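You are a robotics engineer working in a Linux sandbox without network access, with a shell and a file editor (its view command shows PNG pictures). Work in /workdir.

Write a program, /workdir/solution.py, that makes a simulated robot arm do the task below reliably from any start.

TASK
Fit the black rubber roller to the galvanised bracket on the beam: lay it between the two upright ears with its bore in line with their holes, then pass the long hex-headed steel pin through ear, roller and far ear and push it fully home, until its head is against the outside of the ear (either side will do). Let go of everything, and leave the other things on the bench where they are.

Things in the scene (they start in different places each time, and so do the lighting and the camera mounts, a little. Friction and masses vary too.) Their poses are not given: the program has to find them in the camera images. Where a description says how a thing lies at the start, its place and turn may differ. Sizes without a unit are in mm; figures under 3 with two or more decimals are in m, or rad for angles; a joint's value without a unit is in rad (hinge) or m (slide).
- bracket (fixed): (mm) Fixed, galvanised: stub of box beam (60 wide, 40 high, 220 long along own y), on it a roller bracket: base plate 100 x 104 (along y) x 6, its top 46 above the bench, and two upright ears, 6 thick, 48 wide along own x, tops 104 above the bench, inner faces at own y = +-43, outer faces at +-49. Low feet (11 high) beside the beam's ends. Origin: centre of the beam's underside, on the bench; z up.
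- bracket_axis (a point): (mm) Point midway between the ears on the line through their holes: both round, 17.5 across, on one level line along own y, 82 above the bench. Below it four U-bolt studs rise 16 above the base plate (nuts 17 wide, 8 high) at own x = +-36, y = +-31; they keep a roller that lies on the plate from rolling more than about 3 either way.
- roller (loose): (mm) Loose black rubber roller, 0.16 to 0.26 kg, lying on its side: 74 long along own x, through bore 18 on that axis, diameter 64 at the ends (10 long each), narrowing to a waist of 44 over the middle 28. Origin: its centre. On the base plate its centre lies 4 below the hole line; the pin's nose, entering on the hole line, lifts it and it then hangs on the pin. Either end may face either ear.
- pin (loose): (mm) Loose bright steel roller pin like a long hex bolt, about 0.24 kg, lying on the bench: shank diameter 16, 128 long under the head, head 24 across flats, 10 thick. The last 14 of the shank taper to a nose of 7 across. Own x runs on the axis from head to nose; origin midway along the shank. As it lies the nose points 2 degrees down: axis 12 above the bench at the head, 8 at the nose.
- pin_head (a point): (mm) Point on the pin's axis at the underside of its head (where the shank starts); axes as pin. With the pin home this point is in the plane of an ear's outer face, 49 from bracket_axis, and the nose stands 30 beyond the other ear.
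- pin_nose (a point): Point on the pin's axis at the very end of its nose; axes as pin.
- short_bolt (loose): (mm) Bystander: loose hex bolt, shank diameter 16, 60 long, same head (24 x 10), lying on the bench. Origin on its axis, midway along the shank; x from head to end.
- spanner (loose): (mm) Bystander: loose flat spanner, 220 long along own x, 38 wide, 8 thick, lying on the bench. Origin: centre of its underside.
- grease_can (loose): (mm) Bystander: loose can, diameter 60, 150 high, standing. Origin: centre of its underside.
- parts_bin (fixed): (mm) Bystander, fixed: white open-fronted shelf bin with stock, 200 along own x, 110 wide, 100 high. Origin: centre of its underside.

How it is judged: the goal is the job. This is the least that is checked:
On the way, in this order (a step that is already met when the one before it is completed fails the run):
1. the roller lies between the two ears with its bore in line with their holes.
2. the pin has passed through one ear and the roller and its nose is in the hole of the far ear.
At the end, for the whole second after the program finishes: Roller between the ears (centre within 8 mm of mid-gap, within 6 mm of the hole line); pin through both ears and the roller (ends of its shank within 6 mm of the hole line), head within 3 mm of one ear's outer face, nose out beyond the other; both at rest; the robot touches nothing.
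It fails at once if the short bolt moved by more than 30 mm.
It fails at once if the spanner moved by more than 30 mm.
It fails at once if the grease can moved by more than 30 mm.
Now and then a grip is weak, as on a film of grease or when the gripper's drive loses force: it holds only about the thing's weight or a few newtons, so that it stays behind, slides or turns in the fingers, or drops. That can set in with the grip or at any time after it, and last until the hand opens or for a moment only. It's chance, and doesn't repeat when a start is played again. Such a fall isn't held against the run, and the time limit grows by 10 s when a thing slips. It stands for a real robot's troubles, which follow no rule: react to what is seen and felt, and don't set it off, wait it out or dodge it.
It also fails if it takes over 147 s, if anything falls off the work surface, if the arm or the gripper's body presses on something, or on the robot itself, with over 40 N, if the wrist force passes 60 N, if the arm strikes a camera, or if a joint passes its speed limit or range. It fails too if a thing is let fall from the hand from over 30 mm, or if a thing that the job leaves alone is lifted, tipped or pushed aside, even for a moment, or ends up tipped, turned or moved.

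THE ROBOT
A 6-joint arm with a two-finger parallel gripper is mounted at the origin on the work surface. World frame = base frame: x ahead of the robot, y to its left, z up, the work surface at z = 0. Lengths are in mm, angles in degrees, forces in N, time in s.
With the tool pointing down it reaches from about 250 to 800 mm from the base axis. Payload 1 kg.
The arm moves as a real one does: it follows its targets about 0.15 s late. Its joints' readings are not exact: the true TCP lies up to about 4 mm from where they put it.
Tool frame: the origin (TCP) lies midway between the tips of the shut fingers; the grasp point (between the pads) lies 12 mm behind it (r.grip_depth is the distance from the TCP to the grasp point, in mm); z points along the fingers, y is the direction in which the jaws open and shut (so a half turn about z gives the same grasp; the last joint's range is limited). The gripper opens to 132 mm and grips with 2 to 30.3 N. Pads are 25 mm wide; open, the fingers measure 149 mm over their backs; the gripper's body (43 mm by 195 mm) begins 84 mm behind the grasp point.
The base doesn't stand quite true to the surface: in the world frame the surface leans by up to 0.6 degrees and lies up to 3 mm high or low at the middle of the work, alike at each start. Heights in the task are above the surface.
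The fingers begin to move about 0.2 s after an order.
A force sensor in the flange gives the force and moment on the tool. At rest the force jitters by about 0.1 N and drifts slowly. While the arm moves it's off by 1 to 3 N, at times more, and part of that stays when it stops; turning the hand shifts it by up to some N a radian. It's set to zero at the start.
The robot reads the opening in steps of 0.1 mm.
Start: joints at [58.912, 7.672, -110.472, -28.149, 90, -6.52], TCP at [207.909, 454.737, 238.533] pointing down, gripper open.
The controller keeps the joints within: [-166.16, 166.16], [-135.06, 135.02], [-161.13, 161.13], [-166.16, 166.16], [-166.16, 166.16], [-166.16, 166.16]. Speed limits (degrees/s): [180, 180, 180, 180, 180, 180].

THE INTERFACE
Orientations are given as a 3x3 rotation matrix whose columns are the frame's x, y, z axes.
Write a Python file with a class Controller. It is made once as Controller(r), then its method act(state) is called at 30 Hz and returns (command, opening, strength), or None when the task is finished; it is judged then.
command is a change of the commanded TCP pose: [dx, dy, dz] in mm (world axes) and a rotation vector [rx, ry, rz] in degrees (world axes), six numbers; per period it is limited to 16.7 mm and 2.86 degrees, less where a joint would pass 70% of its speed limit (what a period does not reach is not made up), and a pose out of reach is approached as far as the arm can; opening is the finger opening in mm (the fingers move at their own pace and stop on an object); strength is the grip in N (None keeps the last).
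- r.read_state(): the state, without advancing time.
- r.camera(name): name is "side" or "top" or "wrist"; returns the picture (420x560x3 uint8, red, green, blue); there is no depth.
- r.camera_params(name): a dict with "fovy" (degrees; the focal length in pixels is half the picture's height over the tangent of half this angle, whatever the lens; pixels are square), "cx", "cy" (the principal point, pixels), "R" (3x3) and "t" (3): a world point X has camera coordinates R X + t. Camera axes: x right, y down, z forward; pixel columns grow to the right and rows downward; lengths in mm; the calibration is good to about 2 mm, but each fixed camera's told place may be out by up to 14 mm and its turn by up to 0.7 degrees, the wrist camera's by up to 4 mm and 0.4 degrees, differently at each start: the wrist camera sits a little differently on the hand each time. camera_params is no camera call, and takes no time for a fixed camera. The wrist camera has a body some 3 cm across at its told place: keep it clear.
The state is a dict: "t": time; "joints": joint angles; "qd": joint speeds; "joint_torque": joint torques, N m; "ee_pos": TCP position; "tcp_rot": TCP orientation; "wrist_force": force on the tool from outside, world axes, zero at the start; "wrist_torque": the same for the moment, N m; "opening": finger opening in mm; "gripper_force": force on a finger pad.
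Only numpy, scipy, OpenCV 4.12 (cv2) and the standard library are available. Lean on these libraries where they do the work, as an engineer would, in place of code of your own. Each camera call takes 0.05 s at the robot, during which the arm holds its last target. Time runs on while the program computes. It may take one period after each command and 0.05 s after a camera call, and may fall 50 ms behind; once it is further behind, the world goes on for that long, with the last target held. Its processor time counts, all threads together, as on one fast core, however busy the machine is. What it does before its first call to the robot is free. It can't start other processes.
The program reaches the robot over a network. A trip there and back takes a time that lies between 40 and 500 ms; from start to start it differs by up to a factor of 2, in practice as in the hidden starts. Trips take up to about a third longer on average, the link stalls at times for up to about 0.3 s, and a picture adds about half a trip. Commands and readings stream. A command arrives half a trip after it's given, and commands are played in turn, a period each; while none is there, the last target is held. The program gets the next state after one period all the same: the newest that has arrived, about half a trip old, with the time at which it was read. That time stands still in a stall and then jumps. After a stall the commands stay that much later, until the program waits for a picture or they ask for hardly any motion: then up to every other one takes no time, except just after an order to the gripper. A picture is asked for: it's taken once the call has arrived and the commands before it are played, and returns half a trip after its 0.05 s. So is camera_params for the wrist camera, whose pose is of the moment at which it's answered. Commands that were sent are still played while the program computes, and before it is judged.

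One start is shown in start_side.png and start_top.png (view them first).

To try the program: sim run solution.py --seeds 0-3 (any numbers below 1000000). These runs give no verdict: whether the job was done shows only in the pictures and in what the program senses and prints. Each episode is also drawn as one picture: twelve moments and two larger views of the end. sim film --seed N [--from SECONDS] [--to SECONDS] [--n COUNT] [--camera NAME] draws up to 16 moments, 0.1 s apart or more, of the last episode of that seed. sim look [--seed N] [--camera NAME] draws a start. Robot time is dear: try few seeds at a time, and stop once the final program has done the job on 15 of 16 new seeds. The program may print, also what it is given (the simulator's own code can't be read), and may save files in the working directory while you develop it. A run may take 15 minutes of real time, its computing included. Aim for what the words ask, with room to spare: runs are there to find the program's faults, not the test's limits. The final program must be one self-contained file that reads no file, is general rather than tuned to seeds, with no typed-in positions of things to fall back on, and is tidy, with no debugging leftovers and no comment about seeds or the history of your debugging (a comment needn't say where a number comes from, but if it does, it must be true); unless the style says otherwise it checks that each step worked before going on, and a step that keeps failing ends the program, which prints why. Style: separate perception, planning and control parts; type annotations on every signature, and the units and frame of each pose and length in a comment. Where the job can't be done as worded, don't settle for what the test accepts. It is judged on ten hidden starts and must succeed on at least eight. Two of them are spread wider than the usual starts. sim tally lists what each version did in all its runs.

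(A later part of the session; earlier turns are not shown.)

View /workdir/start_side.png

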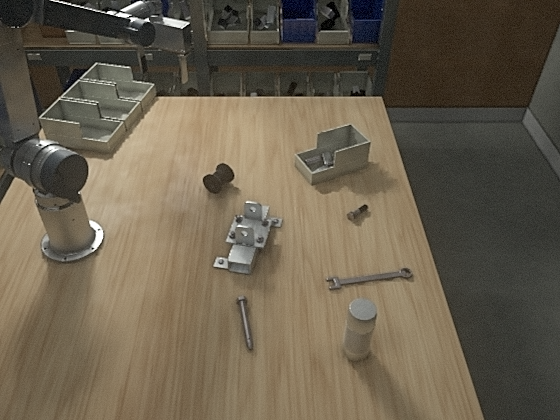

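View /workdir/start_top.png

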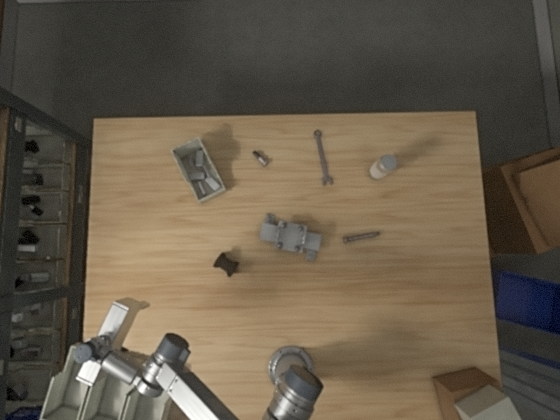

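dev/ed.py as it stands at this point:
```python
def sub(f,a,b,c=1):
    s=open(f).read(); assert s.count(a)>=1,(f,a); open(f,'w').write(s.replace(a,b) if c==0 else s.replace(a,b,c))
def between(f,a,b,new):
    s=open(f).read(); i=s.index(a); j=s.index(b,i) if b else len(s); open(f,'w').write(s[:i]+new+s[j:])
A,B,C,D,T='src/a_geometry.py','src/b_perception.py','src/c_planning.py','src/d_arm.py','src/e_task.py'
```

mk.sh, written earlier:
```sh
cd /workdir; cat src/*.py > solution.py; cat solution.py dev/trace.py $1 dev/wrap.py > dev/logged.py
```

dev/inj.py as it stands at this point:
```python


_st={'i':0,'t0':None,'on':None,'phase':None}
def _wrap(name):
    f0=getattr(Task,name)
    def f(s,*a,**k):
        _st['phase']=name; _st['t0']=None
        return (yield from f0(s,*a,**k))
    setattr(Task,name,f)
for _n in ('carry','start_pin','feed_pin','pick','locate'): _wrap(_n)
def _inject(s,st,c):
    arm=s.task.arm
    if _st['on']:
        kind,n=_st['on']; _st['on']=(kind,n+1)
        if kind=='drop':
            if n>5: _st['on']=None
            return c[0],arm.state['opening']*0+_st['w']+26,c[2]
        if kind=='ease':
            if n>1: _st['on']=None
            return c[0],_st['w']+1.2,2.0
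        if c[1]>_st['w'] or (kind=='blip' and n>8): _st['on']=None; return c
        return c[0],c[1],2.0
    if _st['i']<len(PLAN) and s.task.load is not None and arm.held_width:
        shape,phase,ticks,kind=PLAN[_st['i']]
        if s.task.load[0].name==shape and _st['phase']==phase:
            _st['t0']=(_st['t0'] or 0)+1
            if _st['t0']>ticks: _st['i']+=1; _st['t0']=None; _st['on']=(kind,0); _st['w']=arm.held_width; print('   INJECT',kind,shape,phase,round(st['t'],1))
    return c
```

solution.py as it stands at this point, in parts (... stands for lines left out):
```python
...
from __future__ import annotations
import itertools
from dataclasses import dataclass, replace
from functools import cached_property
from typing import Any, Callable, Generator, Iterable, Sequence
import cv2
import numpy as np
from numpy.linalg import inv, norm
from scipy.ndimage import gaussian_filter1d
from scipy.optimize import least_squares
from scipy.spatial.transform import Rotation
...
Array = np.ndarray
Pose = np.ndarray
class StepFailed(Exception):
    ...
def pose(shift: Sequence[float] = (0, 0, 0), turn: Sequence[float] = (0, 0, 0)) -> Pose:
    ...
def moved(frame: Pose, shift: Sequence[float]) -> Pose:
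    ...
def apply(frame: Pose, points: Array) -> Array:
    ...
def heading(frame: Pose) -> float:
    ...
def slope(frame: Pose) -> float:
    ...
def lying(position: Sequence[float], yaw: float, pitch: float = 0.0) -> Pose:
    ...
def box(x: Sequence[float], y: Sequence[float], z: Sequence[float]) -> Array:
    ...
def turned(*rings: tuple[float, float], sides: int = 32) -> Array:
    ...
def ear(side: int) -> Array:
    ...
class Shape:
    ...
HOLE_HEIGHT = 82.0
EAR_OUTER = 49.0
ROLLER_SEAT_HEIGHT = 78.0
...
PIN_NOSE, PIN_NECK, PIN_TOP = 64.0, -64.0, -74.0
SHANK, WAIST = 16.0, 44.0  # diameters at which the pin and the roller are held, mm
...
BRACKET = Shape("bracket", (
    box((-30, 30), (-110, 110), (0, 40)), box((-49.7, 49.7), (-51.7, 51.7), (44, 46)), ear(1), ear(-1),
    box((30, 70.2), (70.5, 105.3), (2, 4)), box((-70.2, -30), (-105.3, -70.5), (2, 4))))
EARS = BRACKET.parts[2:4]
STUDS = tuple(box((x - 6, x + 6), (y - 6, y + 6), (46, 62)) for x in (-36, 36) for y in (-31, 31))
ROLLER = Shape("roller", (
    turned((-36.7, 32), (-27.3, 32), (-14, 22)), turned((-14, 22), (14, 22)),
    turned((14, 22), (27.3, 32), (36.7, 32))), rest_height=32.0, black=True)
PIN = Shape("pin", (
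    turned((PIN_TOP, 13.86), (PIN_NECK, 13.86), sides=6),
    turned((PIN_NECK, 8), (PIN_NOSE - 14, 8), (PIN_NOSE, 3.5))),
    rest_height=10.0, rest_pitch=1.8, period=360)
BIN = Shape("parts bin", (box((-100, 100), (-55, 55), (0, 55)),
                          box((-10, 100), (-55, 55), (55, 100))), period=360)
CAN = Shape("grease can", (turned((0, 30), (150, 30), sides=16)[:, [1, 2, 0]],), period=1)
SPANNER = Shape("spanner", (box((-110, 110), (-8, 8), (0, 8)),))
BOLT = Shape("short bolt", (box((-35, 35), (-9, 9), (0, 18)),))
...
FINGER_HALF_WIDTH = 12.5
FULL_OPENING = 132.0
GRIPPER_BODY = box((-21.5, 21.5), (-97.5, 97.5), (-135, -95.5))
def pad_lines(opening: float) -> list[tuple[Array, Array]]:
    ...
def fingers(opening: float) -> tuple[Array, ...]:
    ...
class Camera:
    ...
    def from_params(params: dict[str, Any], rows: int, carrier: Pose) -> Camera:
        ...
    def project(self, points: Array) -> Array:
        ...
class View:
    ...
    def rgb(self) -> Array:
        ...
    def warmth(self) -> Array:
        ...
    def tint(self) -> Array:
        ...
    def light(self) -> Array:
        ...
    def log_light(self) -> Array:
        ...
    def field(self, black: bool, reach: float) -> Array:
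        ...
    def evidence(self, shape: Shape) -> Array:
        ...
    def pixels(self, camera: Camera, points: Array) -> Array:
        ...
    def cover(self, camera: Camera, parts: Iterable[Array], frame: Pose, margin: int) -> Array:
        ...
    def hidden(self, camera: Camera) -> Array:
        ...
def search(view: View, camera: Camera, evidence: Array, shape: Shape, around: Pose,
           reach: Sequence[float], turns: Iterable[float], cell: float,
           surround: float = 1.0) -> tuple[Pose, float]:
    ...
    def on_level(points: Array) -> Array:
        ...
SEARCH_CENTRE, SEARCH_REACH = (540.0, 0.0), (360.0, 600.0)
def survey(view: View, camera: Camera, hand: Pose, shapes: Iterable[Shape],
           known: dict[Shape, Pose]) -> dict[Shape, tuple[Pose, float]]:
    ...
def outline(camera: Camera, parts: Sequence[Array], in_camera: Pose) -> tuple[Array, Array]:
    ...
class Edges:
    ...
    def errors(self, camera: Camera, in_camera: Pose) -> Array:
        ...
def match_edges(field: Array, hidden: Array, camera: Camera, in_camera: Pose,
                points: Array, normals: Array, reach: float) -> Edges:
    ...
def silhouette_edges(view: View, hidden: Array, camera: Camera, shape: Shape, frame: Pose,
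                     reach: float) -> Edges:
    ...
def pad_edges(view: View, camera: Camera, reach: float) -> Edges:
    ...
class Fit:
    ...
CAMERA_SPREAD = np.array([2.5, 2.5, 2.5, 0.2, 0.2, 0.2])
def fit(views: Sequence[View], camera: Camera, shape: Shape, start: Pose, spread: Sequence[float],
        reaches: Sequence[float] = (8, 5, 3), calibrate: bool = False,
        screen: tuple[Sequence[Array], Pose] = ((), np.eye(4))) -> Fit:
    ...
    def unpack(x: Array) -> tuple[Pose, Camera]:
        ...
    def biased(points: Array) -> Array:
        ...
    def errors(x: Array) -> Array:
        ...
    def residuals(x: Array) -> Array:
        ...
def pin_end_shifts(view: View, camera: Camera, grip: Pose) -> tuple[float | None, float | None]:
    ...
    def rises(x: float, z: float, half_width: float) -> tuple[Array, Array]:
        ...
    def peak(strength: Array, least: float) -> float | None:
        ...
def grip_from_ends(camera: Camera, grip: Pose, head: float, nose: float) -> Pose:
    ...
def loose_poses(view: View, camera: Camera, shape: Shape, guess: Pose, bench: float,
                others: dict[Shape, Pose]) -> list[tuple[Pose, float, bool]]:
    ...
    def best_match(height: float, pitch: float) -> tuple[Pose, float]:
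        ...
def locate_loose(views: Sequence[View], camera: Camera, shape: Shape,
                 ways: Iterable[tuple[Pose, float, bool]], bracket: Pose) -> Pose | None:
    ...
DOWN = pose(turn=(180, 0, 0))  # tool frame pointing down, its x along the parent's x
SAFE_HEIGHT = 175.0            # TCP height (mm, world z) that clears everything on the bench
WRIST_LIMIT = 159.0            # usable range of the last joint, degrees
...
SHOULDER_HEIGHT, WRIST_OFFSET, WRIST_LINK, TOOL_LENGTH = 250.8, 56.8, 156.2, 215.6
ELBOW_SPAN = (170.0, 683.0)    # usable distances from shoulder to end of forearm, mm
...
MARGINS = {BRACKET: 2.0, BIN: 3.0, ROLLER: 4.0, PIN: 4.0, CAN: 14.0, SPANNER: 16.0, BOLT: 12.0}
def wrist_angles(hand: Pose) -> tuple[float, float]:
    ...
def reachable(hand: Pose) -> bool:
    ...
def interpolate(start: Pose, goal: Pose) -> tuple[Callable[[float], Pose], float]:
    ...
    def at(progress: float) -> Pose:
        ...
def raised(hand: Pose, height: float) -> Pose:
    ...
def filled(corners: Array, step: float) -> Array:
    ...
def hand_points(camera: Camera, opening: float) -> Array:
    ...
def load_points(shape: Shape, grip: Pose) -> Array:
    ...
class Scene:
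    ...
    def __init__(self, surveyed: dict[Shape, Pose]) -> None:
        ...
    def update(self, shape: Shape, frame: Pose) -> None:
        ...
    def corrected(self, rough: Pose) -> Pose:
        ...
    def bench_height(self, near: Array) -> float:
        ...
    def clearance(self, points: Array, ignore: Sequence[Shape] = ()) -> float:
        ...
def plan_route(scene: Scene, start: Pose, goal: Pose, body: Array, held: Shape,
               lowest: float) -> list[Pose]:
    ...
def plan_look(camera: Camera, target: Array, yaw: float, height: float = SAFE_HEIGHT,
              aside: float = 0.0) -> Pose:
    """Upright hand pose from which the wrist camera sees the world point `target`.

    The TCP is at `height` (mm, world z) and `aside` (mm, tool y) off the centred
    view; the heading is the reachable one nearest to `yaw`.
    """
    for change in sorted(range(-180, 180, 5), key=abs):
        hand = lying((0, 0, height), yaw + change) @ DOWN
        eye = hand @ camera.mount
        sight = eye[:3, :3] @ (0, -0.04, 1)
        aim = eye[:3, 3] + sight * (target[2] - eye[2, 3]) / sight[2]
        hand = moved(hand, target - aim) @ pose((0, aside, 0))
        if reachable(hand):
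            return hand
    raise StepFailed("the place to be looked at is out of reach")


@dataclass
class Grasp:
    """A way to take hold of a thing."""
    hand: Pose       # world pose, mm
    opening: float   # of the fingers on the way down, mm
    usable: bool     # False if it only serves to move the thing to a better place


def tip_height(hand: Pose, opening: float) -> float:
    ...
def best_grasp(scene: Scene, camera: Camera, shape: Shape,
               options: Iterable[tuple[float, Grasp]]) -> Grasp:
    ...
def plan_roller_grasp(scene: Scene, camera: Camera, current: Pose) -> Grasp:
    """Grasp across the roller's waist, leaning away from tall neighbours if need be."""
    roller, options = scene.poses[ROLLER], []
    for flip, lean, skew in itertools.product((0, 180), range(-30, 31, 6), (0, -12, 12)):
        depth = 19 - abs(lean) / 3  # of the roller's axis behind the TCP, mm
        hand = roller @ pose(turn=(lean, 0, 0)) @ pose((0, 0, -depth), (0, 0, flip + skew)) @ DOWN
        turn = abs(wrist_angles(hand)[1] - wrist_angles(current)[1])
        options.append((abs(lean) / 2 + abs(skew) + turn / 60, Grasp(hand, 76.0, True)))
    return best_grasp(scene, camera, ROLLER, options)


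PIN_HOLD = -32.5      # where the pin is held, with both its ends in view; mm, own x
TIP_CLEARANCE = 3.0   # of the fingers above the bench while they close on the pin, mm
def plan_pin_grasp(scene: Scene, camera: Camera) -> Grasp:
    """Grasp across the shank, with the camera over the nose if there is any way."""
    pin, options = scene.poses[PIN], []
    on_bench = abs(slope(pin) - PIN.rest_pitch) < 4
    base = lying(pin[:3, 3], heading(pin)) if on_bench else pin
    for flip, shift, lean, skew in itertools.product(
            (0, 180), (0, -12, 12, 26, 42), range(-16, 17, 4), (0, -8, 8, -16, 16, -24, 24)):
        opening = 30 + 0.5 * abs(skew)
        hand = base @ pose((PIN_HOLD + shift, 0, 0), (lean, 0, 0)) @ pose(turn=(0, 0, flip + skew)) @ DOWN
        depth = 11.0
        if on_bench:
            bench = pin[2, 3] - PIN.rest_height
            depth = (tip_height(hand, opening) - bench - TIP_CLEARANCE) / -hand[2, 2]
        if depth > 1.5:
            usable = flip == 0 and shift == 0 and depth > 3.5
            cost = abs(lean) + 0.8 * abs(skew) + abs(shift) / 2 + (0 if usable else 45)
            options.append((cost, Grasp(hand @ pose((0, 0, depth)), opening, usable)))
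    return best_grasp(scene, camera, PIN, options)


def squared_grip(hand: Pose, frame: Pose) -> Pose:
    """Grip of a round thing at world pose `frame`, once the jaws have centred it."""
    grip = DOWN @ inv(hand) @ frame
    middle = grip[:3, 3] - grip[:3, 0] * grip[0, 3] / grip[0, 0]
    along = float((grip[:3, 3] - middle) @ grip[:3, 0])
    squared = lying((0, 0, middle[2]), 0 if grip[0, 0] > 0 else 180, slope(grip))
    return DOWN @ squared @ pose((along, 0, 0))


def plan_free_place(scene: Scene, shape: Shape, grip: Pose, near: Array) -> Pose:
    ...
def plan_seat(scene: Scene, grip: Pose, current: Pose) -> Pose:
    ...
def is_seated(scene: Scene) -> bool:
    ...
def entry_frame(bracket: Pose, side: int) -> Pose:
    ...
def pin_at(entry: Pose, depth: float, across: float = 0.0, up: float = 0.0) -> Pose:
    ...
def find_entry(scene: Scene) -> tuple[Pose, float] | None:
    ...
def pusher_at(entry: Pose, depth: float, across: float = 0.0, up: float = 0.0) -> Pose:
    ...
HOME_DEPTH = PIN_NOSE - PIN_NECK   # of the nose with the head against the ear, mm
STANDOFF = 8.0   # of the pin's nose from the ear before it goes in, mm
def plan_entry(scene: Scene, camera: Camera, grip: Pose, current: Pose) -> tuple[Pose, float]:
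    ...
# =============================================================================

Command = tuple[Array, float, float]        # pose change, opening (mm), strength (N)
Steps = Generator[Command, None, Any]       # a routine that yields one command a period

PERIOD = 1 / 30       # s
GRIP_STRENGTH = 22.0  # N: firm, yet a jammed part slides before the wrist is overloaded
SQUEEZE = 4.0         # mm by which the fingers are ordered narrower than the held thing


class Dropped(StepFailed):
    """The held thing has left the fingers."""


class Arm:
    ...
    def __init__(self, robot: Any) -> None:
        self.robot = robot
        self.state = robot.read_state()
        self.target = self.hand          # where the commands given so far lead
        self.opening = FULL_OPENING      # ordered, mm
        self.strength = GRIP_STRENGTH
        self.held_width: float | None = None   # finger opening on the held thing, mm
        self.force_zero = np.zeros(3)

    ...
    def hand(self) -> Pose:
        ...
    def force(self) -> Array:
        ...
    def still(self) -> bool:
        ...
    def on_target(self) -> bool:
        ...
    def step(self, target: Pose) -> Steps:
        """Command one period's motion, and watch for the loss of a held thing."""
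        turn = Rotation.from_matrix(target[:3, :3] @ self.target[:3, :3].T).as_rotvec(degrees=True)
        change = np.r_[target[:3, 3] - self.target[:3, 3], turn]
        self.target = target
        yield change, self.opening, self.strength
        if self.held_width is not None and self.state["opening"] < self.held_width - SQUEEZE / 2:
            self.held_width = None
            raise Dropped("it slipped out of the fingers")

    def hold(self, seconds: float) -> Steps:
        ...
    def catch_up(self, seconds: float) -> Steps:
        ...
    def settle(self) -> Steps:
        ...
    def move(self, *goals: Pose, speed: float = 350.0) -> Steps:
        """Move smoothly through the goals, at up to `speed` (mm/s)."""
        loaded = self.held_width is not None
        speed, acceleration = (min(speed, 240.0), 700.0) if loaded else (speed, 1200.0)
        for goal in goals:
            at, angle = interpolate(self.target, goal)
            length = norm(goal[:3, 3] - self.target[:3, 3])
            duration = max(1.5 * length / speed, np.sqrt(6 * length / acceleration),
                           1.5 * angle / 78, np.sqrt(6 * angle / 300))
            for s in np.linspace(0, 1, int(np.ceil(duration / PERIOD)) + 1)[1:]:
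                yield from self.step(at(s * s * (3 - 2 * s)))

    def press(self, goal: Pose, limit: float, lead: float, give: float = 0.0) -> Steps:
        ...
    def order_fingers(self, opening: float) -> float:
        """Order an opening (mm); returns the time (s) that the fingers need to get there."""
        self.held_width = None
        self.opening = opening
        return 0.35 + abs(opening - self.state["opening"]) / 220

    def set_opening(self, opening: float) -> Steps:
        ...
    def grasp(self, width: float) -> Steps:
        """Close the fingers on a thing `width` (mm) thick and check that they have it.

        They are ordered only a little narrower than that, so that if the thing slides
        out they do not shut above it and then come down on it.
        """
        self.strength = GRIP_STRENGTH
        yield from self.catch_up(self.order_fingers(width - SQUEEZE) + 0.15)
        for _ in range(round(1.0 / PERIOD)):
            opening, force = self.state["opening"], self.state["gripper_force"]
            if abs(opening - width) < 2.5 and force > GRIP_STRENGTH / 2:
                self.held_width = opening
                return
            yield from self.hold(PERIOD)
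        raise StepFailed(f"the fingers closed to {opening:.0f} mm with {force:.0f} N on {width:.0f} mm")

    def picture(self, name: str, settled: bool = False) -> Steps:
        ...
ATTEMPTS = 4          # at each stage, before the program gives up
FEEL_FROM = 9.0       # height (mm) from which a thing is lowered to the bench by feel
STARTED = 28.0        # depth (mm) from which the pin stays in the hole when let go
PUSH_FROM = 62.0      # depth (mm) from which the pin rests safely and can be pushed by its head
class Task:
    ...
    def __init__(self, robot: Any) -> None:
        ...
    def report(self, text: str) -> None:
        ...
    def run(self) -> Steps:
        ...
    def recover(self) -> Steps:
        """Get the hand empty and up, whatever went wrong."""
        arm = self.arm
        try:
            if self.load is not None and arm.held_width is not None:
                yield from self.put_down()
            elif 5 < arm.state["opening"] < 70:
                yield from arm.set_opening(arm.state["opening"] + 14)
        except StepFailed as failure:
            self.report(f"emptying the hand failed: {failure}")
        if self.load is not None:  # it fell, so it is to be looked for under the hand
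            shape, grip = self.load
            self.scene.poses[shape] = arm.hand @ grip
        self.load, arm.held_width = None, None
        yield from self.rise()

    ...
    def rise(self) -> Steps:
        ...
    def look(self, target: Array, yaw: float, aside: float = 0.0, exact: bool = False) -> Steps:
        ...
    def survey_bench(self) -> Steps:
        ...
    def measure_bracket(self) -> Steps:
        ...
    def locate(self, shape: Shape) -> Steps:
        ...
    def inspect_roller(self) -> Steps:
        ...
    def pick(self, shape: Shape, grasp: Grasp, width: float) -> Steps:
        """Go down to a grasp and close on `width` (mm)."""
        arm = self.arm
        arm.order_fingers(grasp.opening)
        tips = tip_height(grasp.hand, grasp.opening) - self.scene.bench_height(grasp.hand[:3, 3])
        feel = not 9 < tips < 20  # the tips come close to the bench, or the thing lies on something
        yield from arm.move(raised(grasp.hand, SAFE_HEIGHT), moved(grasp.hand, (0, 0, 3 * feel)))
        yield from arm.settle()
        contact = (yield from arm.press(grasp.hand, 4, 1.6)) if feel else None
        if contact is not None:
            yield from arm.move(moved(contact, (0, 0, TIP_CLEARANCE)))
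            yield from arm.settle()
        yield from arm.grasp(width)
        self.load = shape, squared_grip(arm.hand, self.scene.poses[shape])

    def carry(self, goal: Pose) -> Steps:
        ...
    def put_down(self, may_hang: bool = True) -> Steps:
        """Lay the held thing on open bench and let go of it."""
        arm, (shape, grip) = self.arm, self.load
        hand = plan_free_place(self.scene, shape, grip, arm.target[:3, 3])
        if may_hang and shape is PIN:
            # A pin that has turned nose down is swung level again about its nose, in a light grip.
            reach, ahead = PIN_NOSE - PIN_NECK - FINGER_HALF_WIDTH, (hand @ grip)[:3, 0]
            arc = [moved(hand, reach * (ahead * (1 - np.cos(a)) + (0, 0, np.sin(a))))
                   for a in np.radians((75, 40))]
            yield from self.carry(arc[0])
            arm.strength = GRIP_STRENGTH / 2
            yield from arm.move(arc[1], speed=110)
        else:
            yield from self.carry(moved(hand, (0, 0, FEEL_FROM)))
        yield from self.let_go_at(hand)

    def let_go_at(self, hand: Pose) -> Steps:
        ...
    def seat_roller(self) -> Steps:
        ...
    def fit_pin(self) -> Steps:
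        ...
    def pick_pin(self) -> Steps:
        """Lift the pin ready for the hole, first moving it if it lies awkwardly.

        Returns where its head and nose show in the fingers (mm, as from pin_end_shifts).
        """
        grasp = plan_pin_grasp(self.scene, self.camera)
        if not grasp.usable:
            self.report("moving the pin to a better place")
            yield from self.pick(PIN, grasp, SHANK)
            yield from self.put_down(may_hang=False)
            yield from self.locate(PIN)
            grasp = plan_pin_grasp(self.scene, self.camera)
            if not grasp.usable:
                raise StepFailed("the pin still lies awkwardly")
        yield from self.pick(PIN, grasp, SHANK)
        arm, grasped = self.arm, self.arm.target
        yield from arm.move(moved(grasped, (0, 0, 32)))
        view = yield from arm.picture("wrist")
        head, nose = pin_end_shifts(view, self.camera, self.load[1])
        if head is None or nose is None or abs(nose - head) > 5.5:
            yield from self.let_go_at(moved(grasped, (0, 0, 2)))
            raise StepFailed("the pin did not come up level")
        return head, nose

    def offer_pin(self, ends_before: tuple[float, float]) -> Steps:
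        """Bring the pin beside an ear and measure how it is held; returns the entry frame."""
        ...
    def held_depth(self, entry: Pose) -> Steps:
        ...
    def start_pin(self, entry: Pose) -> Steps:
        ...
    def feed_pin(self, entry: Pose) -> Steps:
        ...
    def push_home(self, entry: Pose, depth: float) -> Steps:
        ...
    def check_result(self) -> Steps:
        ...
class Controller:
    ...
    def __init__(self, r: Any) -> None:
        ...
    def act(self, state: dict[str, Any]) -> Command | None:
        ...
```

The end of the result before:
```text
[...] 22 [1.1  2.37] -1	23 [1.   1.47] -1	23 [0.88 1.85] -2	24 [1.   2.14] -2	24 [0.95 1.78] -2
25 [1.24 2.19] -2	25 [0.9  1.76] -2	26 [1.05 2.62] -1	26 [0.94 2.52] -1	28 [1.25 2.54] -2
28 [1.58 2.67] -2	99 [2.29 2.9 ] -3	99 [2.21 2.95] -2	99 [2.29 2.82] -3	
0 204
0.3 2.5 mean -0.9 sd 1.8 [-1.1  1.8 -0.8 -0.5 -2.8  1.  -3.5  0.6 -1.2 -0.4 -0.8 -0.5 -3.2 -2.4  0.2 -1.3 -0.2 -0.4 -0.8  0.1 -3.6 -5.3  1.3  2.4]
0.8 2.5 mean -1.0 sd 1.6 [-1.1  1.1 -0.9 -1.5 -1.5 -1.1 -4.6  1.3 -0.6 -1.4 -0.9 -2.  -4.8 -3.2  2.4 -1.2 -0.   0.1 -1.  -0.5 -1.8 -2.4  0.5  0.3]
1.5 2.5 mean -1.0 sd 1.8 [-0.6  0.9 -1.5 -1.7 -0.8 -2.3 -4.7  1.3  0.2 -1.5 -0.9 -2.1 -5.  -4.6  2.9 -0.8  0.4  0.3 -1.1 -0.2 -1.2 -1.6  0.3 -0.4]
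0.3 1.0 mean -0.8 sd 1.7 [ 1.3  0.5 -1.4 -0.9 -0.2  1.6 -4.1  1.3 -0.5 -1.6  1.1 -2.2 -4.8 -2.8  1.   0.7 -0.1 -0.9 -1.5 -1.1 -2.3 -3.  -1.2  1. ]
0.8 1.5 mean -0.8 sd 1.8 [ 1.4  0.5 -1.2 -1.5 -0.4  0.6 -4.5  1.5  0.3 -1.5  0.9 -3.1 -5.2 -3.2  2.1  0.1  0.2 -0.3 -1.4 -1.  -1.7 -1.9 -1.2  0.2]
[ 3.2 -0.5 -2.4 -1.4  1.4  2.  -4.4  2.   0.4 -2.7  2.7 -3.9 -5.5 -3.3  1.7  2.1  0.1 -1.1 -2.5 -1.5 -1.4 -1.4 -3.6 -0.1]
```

```bash
cd /workdir; python3 - <<'E'
import sys;sys.path.insert(0,'dev')
from ed import *
# arm
sub(D,'''        self.held_width: float | None = None   # finger opening on the held thing, mm
''','''        self.holding = False
''')
sub(D,'''        if self.held_width is not None and self.state["opening"] < self.held_width - SQUEEZE / 2:
            self.held_width = None
''','''        if self.holding and self.state["opening"] < self.opening + 1.0:
            self.holding = False
''')
sub(D,'''        loaded = self.held_width is not None
        speed, acceleration = (min(speed, 240.0), 700.0) if loaded else (speed, 1200.0)''','''        speed, acceleration = (min(speed, 240.0), 700.0) if self.holding else (speed, 1200.0)''')
sub(D,"        self.held_width = None\n        self.opening = opening","        self.holding = False\n        self.opening = opening")
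sub(D,"self.held_width = opening","self.holding = True")
sub(D,'''SQUEEZE = 4.0 ''','''GIVE = 1.5            # mm that the readings move on after a touch, before a force builds up
SQUEEZE = 4.0 ''')
sub(T,"if self.load is not None and arm.held_width is not None:","if self.load is not None and arm.holding:")
sub(T,"self.load, arm.held_width = None, None","self.load, arm.holding = None, False")
# planning
sub(C,'''    usable: bool     # False if it only serves to move the thing to a better place
''','''    usable: bool     # False if it only serves to move the thing to a better place
    by_touch: bool   # whether its height is to be taken from a touch of the bench
''')
sub(C,"Grasp(hand, 76.0, True)","Grasp(hand, 76.0, True, False)")
sub(C,"opening, usable)))","opening, usable, on_bench)))")
sub(C,'''def squared_grip(''','''def plan_way_out(scene: Scene) -> Array:
    """World shift (mm) that draws a fallen pin out of the hollow beam; zero if it is not in it."""
    pin = inv(scene.poses[BRACKET]) @ scene.poses[PIN]
    for x in (PIN_NOSE, PIN_TOP):
        end = np.abs(apply(pin, (x, 0, 0)))
        if (end < (34, 114, 25)).all():
            way = (120 - end[1]) / max(abs(pin[1, 0]), 0.5)
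            return scene.poses[PIN][:3, 0] * (1, 1, 0) * -np.sign(x) * way + (0, 0, 3)
    return np.zeros(3)


def squared_grip(''')
between(T,"        feel = not 9 < tips < 20","    def carry",'''        feel = grasp.by_touch or not 9 < tips < 20  # close to the bench, or the thing lies on something
        yield from arm.move(raised(grasp.hand, SAFE_HEIGHT), moved(grasp.hand, (0, 0, 4 * feel)))
        yield from arm.settle()
        if feel:  # fingers that close while they touch anything jam against it
            contact = yield from arm.press(moved(grasp.hand, (0, 0, -10 if grasp.by_touch else -3)), 4, 2.2)
            stand = grasp.hand if contact is None else moved(contact, (0, 0, GIVE + TIP_CLEARANCE))
            yield from arm.move(stand)
            yield from arm.settle()
            if grasp.by_touch:
                error = np.clip(stand[2, 3] - grasp.hand[2, 3], -6, 6)
                self.scene.poses[shape] = moved(self.scene.poses[shape], (0, 0, error))
        yield from arm.grasp(width)
        self.load = shape, squared_grip(arm.hand, self.scene.poses[shape])
        if shape is PIN:
            yield from arm.move(moved(arm.target, plan_way_out(self.scene)), speed=80)

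''')
between(T,"        head, nose = pin_end_shifts(view, self.camera, self.load[1])\n        if head is None or nose is None or abs(nose - head)","            yield from self.let_go_at",'''        head, nose = pin_end_shifts(view, self.camera, self.load[1])
        under_nose = apply(grasped @ self.load[1], np.array([(PIN_NOSE, 0, 0)]))
        if head is not None and self.scene.clearance(under_nose, [PIN]) < 20:
            nose = None  # seen against other things, it cannot be made out reliably
        elif nose is None:
            head = None
        if head is None or abs(head) > 6 or (nose is not None and abs(nose - head) > 5.5):
''')
E
grep -n "held_width" -r src dev/inj.py dev/trace.py; cat dev/inj.py
```

```text
dev/inj.py:23:    if _st['i']<len(PLAN) and s.task.load is not None and arm.held_width:
dev/inj.py:27:            if _st['t0']>ticks: _st['i']+=1; _st['t0']=None; _st['on']=(kind,0); _st['w']=arm.held_width; print('   INJECT',kind,shape,phase,round(st['t'],1))


_st={'i':0,'t0':None,'on':None,'phase':None}
def _wrap(name):
    f0=getattr(Task,name)
    def f(s,*a,**k):
        _st['phase']=name; _st['t0']=None
        return (yield from f0(s,*a,**k))
    setattr(Task,name,f)
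for _n in ('carry','start_pin','feed_pin','pick','locate'): _wrap(_n)
def _inject(s,st,c):
    arm=s.task.arm
    if _st['on']:
        kind,n=_st['on']; _st['on']=(kind,n+1)
        if kind=='drop':
            if n>5: _st['on']=None
            return c[0],arm.state['opening']*0+_st['w']+26,c[2]
        if kind=='ease':
            if n>1: _st['on']=None
            return c[0],_st['w']+1.2,2.0
        if c[1]>_st['w'] or (kind=='blip' and n>8): _st['on']=None; return c
        return c[0],c[1],2.0
    if _st['i']<len(PLAN) and s.task.load is not None and arm.held_width:
        shape,phase,ticks,kind=PLAN[_st['i']]
        if s.task.load[0].name==shape and _st['phase']==phase:
            _st['t0']=(_st['t0'] or 0)+1
            if _st['t0']>ticks: _st['i']+=1; _st['t0']=None; _st['on']=(kind,0); _st['w']=arm.held_width; print('   INJECT',kind,shape,phase,round(st['t'],1))
    return c
```

```bash
cd /workdir; python3 - <<'E'
import sys;sys.path.insert(0,'dev')
from ed import *
between(T,"        if head is not None and self.scene.clearance(under_nose","            yield from self.let_go_at",'''        if self.scene.clearance(under_nose, [PIN]) < 20:
            nose = head  # seen against other things, the nose cannot be made out reliably
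        if head is None or nose is None or abs(head) > 6 or abs(nose - head) > 5.5:
''')
sub('dev/inj.py',"and arm.held_width:","and arm.holding:")
sub('dev/inj.py',"_st['w']=arm.held_width","_st['w']=arm.opening+4")
E
head -30 dev/fault_14.py >/dev/null; grep -h "^PLAN" dev/fault_1*.py; sh dev/mk.sh; sim run dev/logged.py --seeds 16
```

```text
PLAN=[('roller','carry',55,'drop'),('pin','feed_pin',10,'weak')]
PLAN=[('roller','carry',85,'drop'),('pin','carry',25,'drop')]
PLAN=[('pin','carry',20,'weak')]
PLAN=[('pin','start_pin',12,'drop')]
PLAN=[('pin','feed_pin',3,'drop')]
seed 16: ran (93.59 s, 0.7 s of it while the program computed)
  peaks (forces smoothed over 0.04 s; joint_speed as a share of its limit): {'wrist_N': 42.82, 'joint_speed': 0.43}
  printed:
          fit bracket 3 [674.85  22.33  -4.31] moved [ 0.55 -3.79 -4.31] yaw 174.4 pitch -0.4 sup 0.99
          fit roller 2 [ 556.13 -194.54   28.31] moved [0.59 0.99 0.62] yaw 42.6 pitch 0.1 sup 0.92
          fit roller 1 [675.1   21.76 142.17] moved [-0.69  0.01  0.6 ] yaw 84.3 pitch 0.5 sup 1.00
          press 25.3-27.1 gf 22 hit off goal [-0.28 -0.01  3.7 ] F [-0.7 -2.7  5.1]
          fit roller 1 [676.14  22.58  73.05] moved [-0.25  0.73 -0.63] yaw -95.3 pitch -0.1 sup 0.80
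     30.1 s  roller seated
          fit pin 2 [379.59 321.02   4.27] moved [ 2.14  0.47 -2.03] yaw 129.2 pitch 1.7 sup 0.79
          press 39.9-41.9 gf 5 hit off goal [ 0.13 -0.06  8.23] F [1.1 6.6 9.9]
     45.0 s  fitting the pin failed: the fingers closed to 16 mm with 5 N on 16 mm
          fit pin 2 [379.94 321.15   3.15] moved [ 1.55  0.42 -1.12] yaw 129.5 pitch 1.8 sup 0.78
          press 53.0-54.6 gf 5 hit off goal [-0.05  0.01  9.33] F [0.8 6.2 9.8]
          ends [0.8, -2.1] grip [32.79 -0.   -7.25]
          ends [0.9, -2.1] grip [32.79 -0.   -7.25]
          press 66.2-70.5 gf 22 free off goal [-0.29  0.16  0.05] F [-1.1  0.   0.1] [-1.8  1.   2.1] [-2.3  2.1  3.7] [-2.5  2.1  3.8]
          ends [1.2, None] grip [31.65 -0.   -5.74]
          press 71.6-77.4 gf 22 free off goal [-0.93  0.43  1.19] F [-2.7  2.2  4.6] [-2.9  2.   6.3] [-5.6  0.7  6.9] [-5.6  0.3  6.6]
          ends [0.4, None] grip [31.65 -0.   -5.74]
          press 81.9-89.2 gf 7 hit off goal [-9.42  0.38  0.28] F [-1.9  0.2 -0.2] [-4.3 -2.7 -2.9] [-4.5 -2.7 -2.1] [-14.9  -4.2  -2.1]
     89.5 s  pin home: its head was felt -0.4 mm from where it belongs
          fit roller 1 [675.79  27.53  73.72] moved [-5.14 -0.11  0.04] yaw -95.6 pitch -0.3 sup 0.84
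     91.9 s  done
    saved data/run_216280920.pkl
seed 16 drawn, picture: /workdir/pics/film_24_16.png
1 run
```

```bash
cd /workdir; cat dev/lg.py; python3 dev/lg.py data/run_216280920.pkl 39.5 46 3;  python3 dev/lg.py data/run_216280920.pkl 52.5 58 3
```

```text
import pickle,numpy as np,glob,sys
np.set_printoptions(precision=1,suppress=True,linewidth=170)
f=sys.argv[1]; f=sorted(glob.glob('data/run_*'))[int(f)] if len(f)<4 else f
d=pickle.load(open(f,'rb')); t0,t1,k=map(float,sys.argv[2:5])
p=np.zeros(3)
for i,(s,c) in enumerate(d['log']):
    if c: p+=c[0][:3]
    if t0<=s['t']<=t1 and i%k==0:
        R=s['tcp_rot']*[1,-1,-1]
        if 'o' not in dir(): o=s['ee_pos'];p=np.zeros(3);F=s['wrist_force'];M=s['wrist_torque']
        print(round(s['t'],2),(s['ee_pos']-o)@R,p@R,'F',(s['wrist_force']-F)@R,'M',1000*(s['wrist_torque']-M)@R,round(s['opening'],1),round(s['gripper_force'],1))
39.9 [0. 0. 0.] [0. 0. 0.] F [0. 0. 0.] M [0. 0. 0.] 29.9 0.0
40.03 [-0.2 -0.3 -0.3] [-0.  -0.  -0.5] F [-0.1 -0.2  0. ] M [-5.4 -1.7 -5.1] 29.9 0.0
40.17 [-0.3 -0.5 -0.6] [-0. -0. -1.] F [-0.  -0.2  0.2] M [-8.1 -0.3 -0.8] 29.9 0.0
40.25 [-0.4 -0.5 -0.8] [-0.  -0.  -1.5] F [-0.  -0.1  0.4] M [-4.2  9.3 -5.9] 29.9 0.0
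40.32 [-0.4 -0.5 -0.8] [-0.  -0.  -1.9] F [ 0.2 -0.2  0.5] M [-2.4 -3.3 -4.2] 29.9 0.0
40.48 [-0.4 -0.6 -0.9] [-0.  -0.  -2.4] F [-0.1 -0.1  0.4] M [ 1.4  2.4 -3.8] 29.9 0.0
40.57 [-0.4 -0.6 -1.2] [-0.  -0.  -2.9] F [-0.1 -0.1  0.3] M [-2.2  5.4 -6.4] 29.9 0.0
40.67 [-0.4 -0.6 -1.7] [-0.  -0.  -3.3] F [-0.2 -0.5  0.3] M [-10.9   1.7   2.5] 29.9 0.0
40.77 [-0.4 -0.5 -2.1] [-0.1 -0.  -3.8] F [-0.2  0.1  0.4] M [-4.  10.9 -4.9] 29.9 0.0
40.83 [-0.4 -0.6 -2.3] [-0.1 -0.1 -3.9] F [-0.2  0.1  0.4] M [-2.3 19.5 -9.9] 29.9 0.0
40.88 [-0.4 -0.6 -2.5] [-0.1 -0.1 -4.2] F [-0.1 -0.1  0.2] M [-1.4  8.1 -3.9] 29.9 0.0
41.04 [-0.4 -0.6 -3.2] [-0.1 -0.1 -4.7] F [-0.2  0.1  0.3] M [-5.4 11.5 -3.9] 29.9 0.0
41.17 [-0.5 -0.6 -3.6] [-0.1 -0.1 -5.1] F [-0.3  0.1 -0.2] M [  9.7   0.3 -10.4] 29.9 0.0
41.27 [-0.4 -0.6 -4.1] [-0.1 -0.1 -5.6] F [0.2 0.1 0.3] M [  5.1 -10.4  -3.7] 29.9 0.0
41.38 [-0.5 -0.6 -4.5] [-0.1 -0.1 -6.1] F [-0.1  0.4  0.1] M [16.7 -2.  -5.3] 29.9 0.0
41.48 [-0.5 -0.6 -4.9] [-0.1 -0.1 -6.6] F [0.2 0.5 0.4] M [ 14.1  -1.  -12.1] 29.9 0.0
41.54 [-0.5 -0.6 -5.1] [-0.1 -0.1 -6.8] F [0.2 0.3 0.5] M [ 8.5 -1.3 -9.4] 29.9 0.0
41.56 [-0.5 -0.6 -5.2] [-0.1 -0.1 -6.9] F [0.1 0.4 0.6] M [12.3  0.  -2.9] 29.9 0.0
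41.66 [-0.5 -0.6 -5.6] [-0.1 -0.1 -7.3] F [0.1 0.3 0.2] M [ 19.3 -11.7  -8.8] 29.9 0.0
41.83 [-0.5 -0.6 -6.5] [-0.1 -0.1 -7.8] F [0.4 0.7 0.9] M [ 79.9 -20.   -7.2] 29.9 0.6
41.89 [-0.5 -0.7 -6.5] [-0.1 -0.1 -5.5] F [ 1.1  6.7 10. ] M [1431.6 -190.8  -25.5] 30.1 4.8
42.07 [-0.5 -0.8 -6.5] [-0.1 -0.2 -2. ] F [ 2.1 13.5 20. ] M [3002.4 -404.1  -69.6] 30.1 9.8
42.16 [-0.5 -0.8 -6.5] [-0.1 -0.2 -1.5] F [ 2.2 14.5 21.1] M [3227.6 -446.4  -72.5] 30.2 10.3
42.27 [-0.5 -0.8 -6.6] [-0.1 -0.2 -1.5] F [ 3.2 18.9 27.4] M [4167.5 -567.1  -96.8] 30.2 13.5
42.38 [-0.5 -0.9 -6.6] [-0.1 -0.2 -1.5] F [ 3.8 23.7 34.8] M [5277.5 -719.  -122.1] 30.2 17.1
42.42 [-0.5 -0.9 -6.6] [-0.1 -0.2 -1.5] F [ 3.8 23.8 34.7] M [5304.2 -719.7 -115. ] 30.2 17.1
42.97 [-0.6 -1.3 -2.8] [-0.1 -0.2 -1.5] F [-0.3  0.6 -0.5] M [ 38.5  -6.1 -15.6] 29.9 0.0
43.03 [-0.6 -1.4 -2.5] [-0.1 -0.2 -1.5] F [-0.   0.5 -0.3] M [ 37.3 -19.6 -18.2] 29.9 0.0
43.15 [-0.9 -1.5 -2.3] [-0.1 -0.2 -1.5] F [-0.2  0.5 -0.5] M [ 38.8 -12.8 -19. ] 29.9 0.0
43.25 [-0.9 -1.5 -2.1] [-0.1 -0.2 -1.5] F [ 0.   0.4 -0.5] M [ 45.2 -15.4 -17.5] 29.9 0.0
43.33 [-1.  -1.5 -2.1] [-0.1 -0.2 -1.5] F [ 0.   0.5 -0.6] M [ 39.3 -13.3  -6.3] 29.9 0.0
43.46 [-0.9 -1.5 -2.1] [-0.1 -0.2 -1.5] F [ 0.2  0.5 -0.6] M [ 45.2 -15.9 -11.2] 29.9 0.0
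43.54 [-0.9 -1.5 -2.1] [-0.1 -0.2 -1.5] F [ 0.1  0.5 -0.6] M [ 41.2 -20.6  -8.8] 29.9 0.0
44.1 [-0.8 -0.9 -2.4] [-0.1 -0.2 -1.5] F [-0.1  0.2 -0.4] M [36.1 -5.2  0.7] 15.9 5.2
44.19 [-0.7 -0.8 -2.4] [-0.1 -0.2 -1.5] F [-0.1 -0.2 -0.4] M [-86.5  22.3 -12.1] 15.9 5.2
44.26 [-0.7 -0.8 -2.4] [-0.1 -0.2 -1.5] F [-0.2 -0.4 -0.3] M [-89.2  21.5 -10.5] 15.9 5.2
44.34 [-0.7 -0.7 -2.4] [-0.1 -0.2 -1.5] F [-0.3 -0.4 -0.2] M [-83.8  30.8  -4.4] 15.9 5.2
44.5 [-0.7 -0.7 -2.4] [-0.1 -0.2 -1.5] F [-0.4 -0.4 -0.4] M [-85.2  24.5   1.3] 15.9 5.2
44.6 [-0.7 -0.7 -2.4] [-0.1 -0.2 -1.5] F [-0.2 -0.3 -0.3] M [-74.8  22.5  -6.2] 15.9 5.2
44.62 [-0.7 -0.8 -2.4] [-0.1 -0.2 -1.5] F [-0.2 -0.4 -0.2] M [-90.5  19.7  -6.5] 15.9 5.2
44.62 [-0.7 -0.8 -2.4] [-0.1 -0.2 -1.5] F [-0.2 -0.4 -0.2] M [-90.5  19.7  -6.5] 15.9 5.2
44.85 [-0.7 -0.7 -2.4] [-0.1 -0.2 -1.5] F [-0.2 -0.4 -0.3] M [-84.8  27.8  -4.6] 15.9 5.2
44.95 [-0.7 -0.7 -2.4] [-0.1 -0.2 -1.5] F [-0.3 -0.3 -0.1] M [-79.1  23.4  -5.5] 15.9 5.2
45.08 [-0.7 -0.7 -2.4] [-0.1 -0.2 -1.5] F [-0.2 -0.5 -0.2] M [-77.2  26.4  -5.1] 15.9 5.2
45.15 [-0.7 -0.7 -2.4] [-0.1 -0.2 -1.5] F [-0.5 -0.4 -0.2] M [-85.   24.1 -11.1] 15.9 5.2
45.25 [-0.7 -0.7 -2.4] [-0.1 -0.2 -1.5] F [-0.3 -0.6 -0.5] M [-86.6  26.6  -6.3] 15.9 5.2
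45.39 [-0.7 -0.7 -2.4] [-0.1 -0.2 -1.5] F [-0.3 -0.5 -0.3] M [-87.5  26.4  -7.9] 15.9 5.2
45.98 [-0.7 -0.7 -2.4] [-0.1 -0.2  3.7] F [ 0.   0.1 -0.3] M [14.6 -4.1 -0.2] 29.8 0.0
52.89 [0. 0. 0.] [0. 0. 0.] F [0. 0. 0.] M [0. 0. 0.] 29.9 0.0
52.99 [-0.1  0.  -0.4] [-0.  -0.  -0.3] F [ 0.1  0.  -0.1] M [-8.7 -6.7 12.3] 29.9 0.0
53.1 [-0.1  0.  -0.6] [-0.  -0.  -0.8] F [0.1 0.1 0.2] M [ -2.6 -11.1  10. ] 29.9 0.0
53.18 [-0.1  0.  -0.7] [-0.  -0.  -1.3] F [ 0.1 -0.1  0.2] M [-8.  -6.9 10.6] 29.9 0.0
53.3 [-0.1  0.  -0.8] [-0.  -0.  -1.8] F [ 0.3 -0.2  0.1] M [-12.4  -4.4  10.9] 29.9 0.0
53.4 [-0.1 -0.  -0.8] [-0.  -0.  -2.3] F [ 0.  -0.1  0.3] M [-13.5  -8.7  17.3] 29.9 0.0
53.48 [-0.1 -0.  -0.9] [-0.  -0.  -2.6] F [ 0.  -0.2  0.3] M [-13.9  -2.9  16.9] 29.9 0.0
53.57 [-0.1 -0.1 -1. ] [-0.  -0.  -2.7] F [ 0.   0.1 -0. ] M [ -6.3 -13.7  13.3] 29.9 0.0
53.67 [-0.1 -0.1 -1.5] [-0.  -0.  -3.2] F [ 0.1 -0.4  0. ] M [-16.5 -10.6  13. ] 29.9 0.0
53.75 [-0.1 -0.  -1.9] [-0.  -0.  -3.6] F [0.1 0.  0. ] M [ -1.2 -23.6  14.9] 29.9 0.0
53.85 [-0.1 -0.  -2.4] [-0.  -0.  -4.1] F [ 0.1  0.2 -0.2] M [  5.7 -20.7  10.7] 29.9 0.0
54.0 [-0.1 -0.  -3.1] [-0.  -0.  -4.6] F [ 0.3 -0.   0.2] M [ -9.8 -10.6  15. ] 29.9 0.0
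54.04 [-0.1 -0.  -3.3] [-0. -0. -5.] F [ 0.2 -0.2  0.2] M [-9.5 -9.4 13.6] 29.9 0.0
54.15 [-0.1 -0.  -3.6] [-0.  -0.  -5.4] F [ 0.2 -0.1  0.1] M [-12.2  -3.9   9.5] 29.9 0.0
54.25 [-0.1 -0.1 -4. ] [-0.  -0.  -5.7] F [0.1 0.  0.1] M [ -4.  -10.2  22.3] 29.9 0.0
54.38 [-0.1 -0.1 -4.4] [-0.  -0.  -6.1] F [ 0.3 -0.   0.2] M [-2.1 -9.8  6.9] 29.9 0.0
54.49 [-0.1 -0.  -5. ] [-0.  -0.  -6.6] F [-0.1  0.   0.4] M [ 4.4 -0.2  3.8] 29.9 0.0
54.6 [-0.1 -0.1 -5.3] [-0.  -0.  -4.8] F [0.6 5.4 8.9] M [1211.4 -153.2  -11. ] 30.1 4.3
54.7 [-0.1 -0.1 -5.3] [-0.  -0.  -1.9] F [ 1.1  8.5 13.3] M [1929.  -260.9  -35. ] 30.1 6.5
54.79 [-0.1 -0.2 -5.3] [-0.1 -0.  -0.3] F [ 1.7 12.3 18.5] M [2745.1 -372.8  -58.4] 30.1 9.0
54.87 [-0.1 -0.2 -5.3] [-0.1 -0.  -0.3] F [ 2.1 15.2 22.8] M [3420.5 -467.2  -69.5] 30.2 11.2
54.97 [-0.1 -0.3 -5.4] [-0.1 -0.  -0.3] F [ 3.  19.8 29.1] M [4381.9 -607.2  -84.2] 30.2 14.3
55.08 [-0.2 -0.3 -5.4] [-0.1 -0.  -0.3] F [ 3.9 24.3 35.8] M [5443.4 -757.5 -106.8] 30.2 17.6
55.62 [-0.2 -0.6 -1.6] [-0.1 -0.  -0.3] F [ 0.  -0.1 -0.8] M [-12.7 -26.6  24. ] 29.9 0.0
55.72 [-0.2 -0.8 -1.2] [-0.1 -0.  -0.3] F [-0.  -0.5 -0.5] M [-17.4 -27.4  17.3] 29.9 0.0
55.86 [-0.2 -0.9 -0.9] [-0.1 -0.  -0.3] F [ 0.2 -0.4 -0.2] M [ -5.4 -24.1  24. ] 29.9 0.0
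55.96 [-0.4 -0.9 -0.8] [-0.1 -0.  -0.3] F [ 0.2 -0.1 -0.6] M [ -6.6 -29.3  16.2] 29.9 0.0
56.06 [-0.5 -0.9 -0.7] [-0.1 -0.  -0.3] F [ 0.4 -0.2 -0.7] M [  0.7 -29.4  22.1] 29.9 0.0
56.15 [-0.5 -0.9 -0.7] [-0.1 -0.  -0.3] F [ 0.5 -0.2 -0.5] M [-11.1 -33.5  22.1] 29.9 0.0
56.23 [-0.4 -0.5 -0.9] [-0.1 -0.  -0.3] F [ 0.4 -0.4 -0.7] M [  4.5 -32.4  25.3] 29.9 0.0
56.83 [-0.4 -0.1 -1. ] [-0.1 -0.   1.1] F [ 0.1 -0.7 -0.5] M [-41.8   6.   23. ] 15.5 22.0
57.01 [-0.4 -0.1 -1. ] [-0.1 -0.   7.1] F [-0.2 -0.7 -0.3] M [-33.1   7.5  31.3] 15.5 22.0
57.14 [-0.4 -0.1 -1. ] [-0.  -0.  15.7] F [ 0.  -0.6 -0.4] M [-37.4  -2.7  32.6] 15.5 22.0
57.18 [-0.4 -0.2 -1. ] [-0.  -0.  24.3] F [-0.  -0.5 -0.2] M [-38.8   4.2  31.3] 15.5 22.0
57.28 [-0.4 -0.1 -1. ] [-0.  -0.  30.3] F [-0.  -0.8 -0.3] M [-38.8   4.7  28.8] 15.5 22.0
57.44 [-0.2  0.5 -0.9] [-0.   0.  31.7] F [ 0.1 -0.8 -3. ] M [-20.5 -17.1  28.2] 15.5 22.0
57.54 [-0.1  1.4  2.3] [-0.   0.1 31.7] F [-0.4 -0.2 -2.3] M [ 3.9 13.4 13.5] 15.5 22.0
57.61 [-0.2  1.   7.1] [-0.   0.1 31.7] F [-0.2 -0.  -3.8] M [14.1 -8.5 12.6] 15.5 22.0
57.71 [-0.3  0.2 16.3] [-0.  -0.  31.7] F [-0.  -0.3 -3.3] M [ 7.8  5.9 12.4] 15.5 22.0
57.78 [-0.4 -0.4 22.9] [-0.  -0.1 31.7] F [-0.7 -0.  -2.8] M [12.1  2.   8.2] 15.5 22.0
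```

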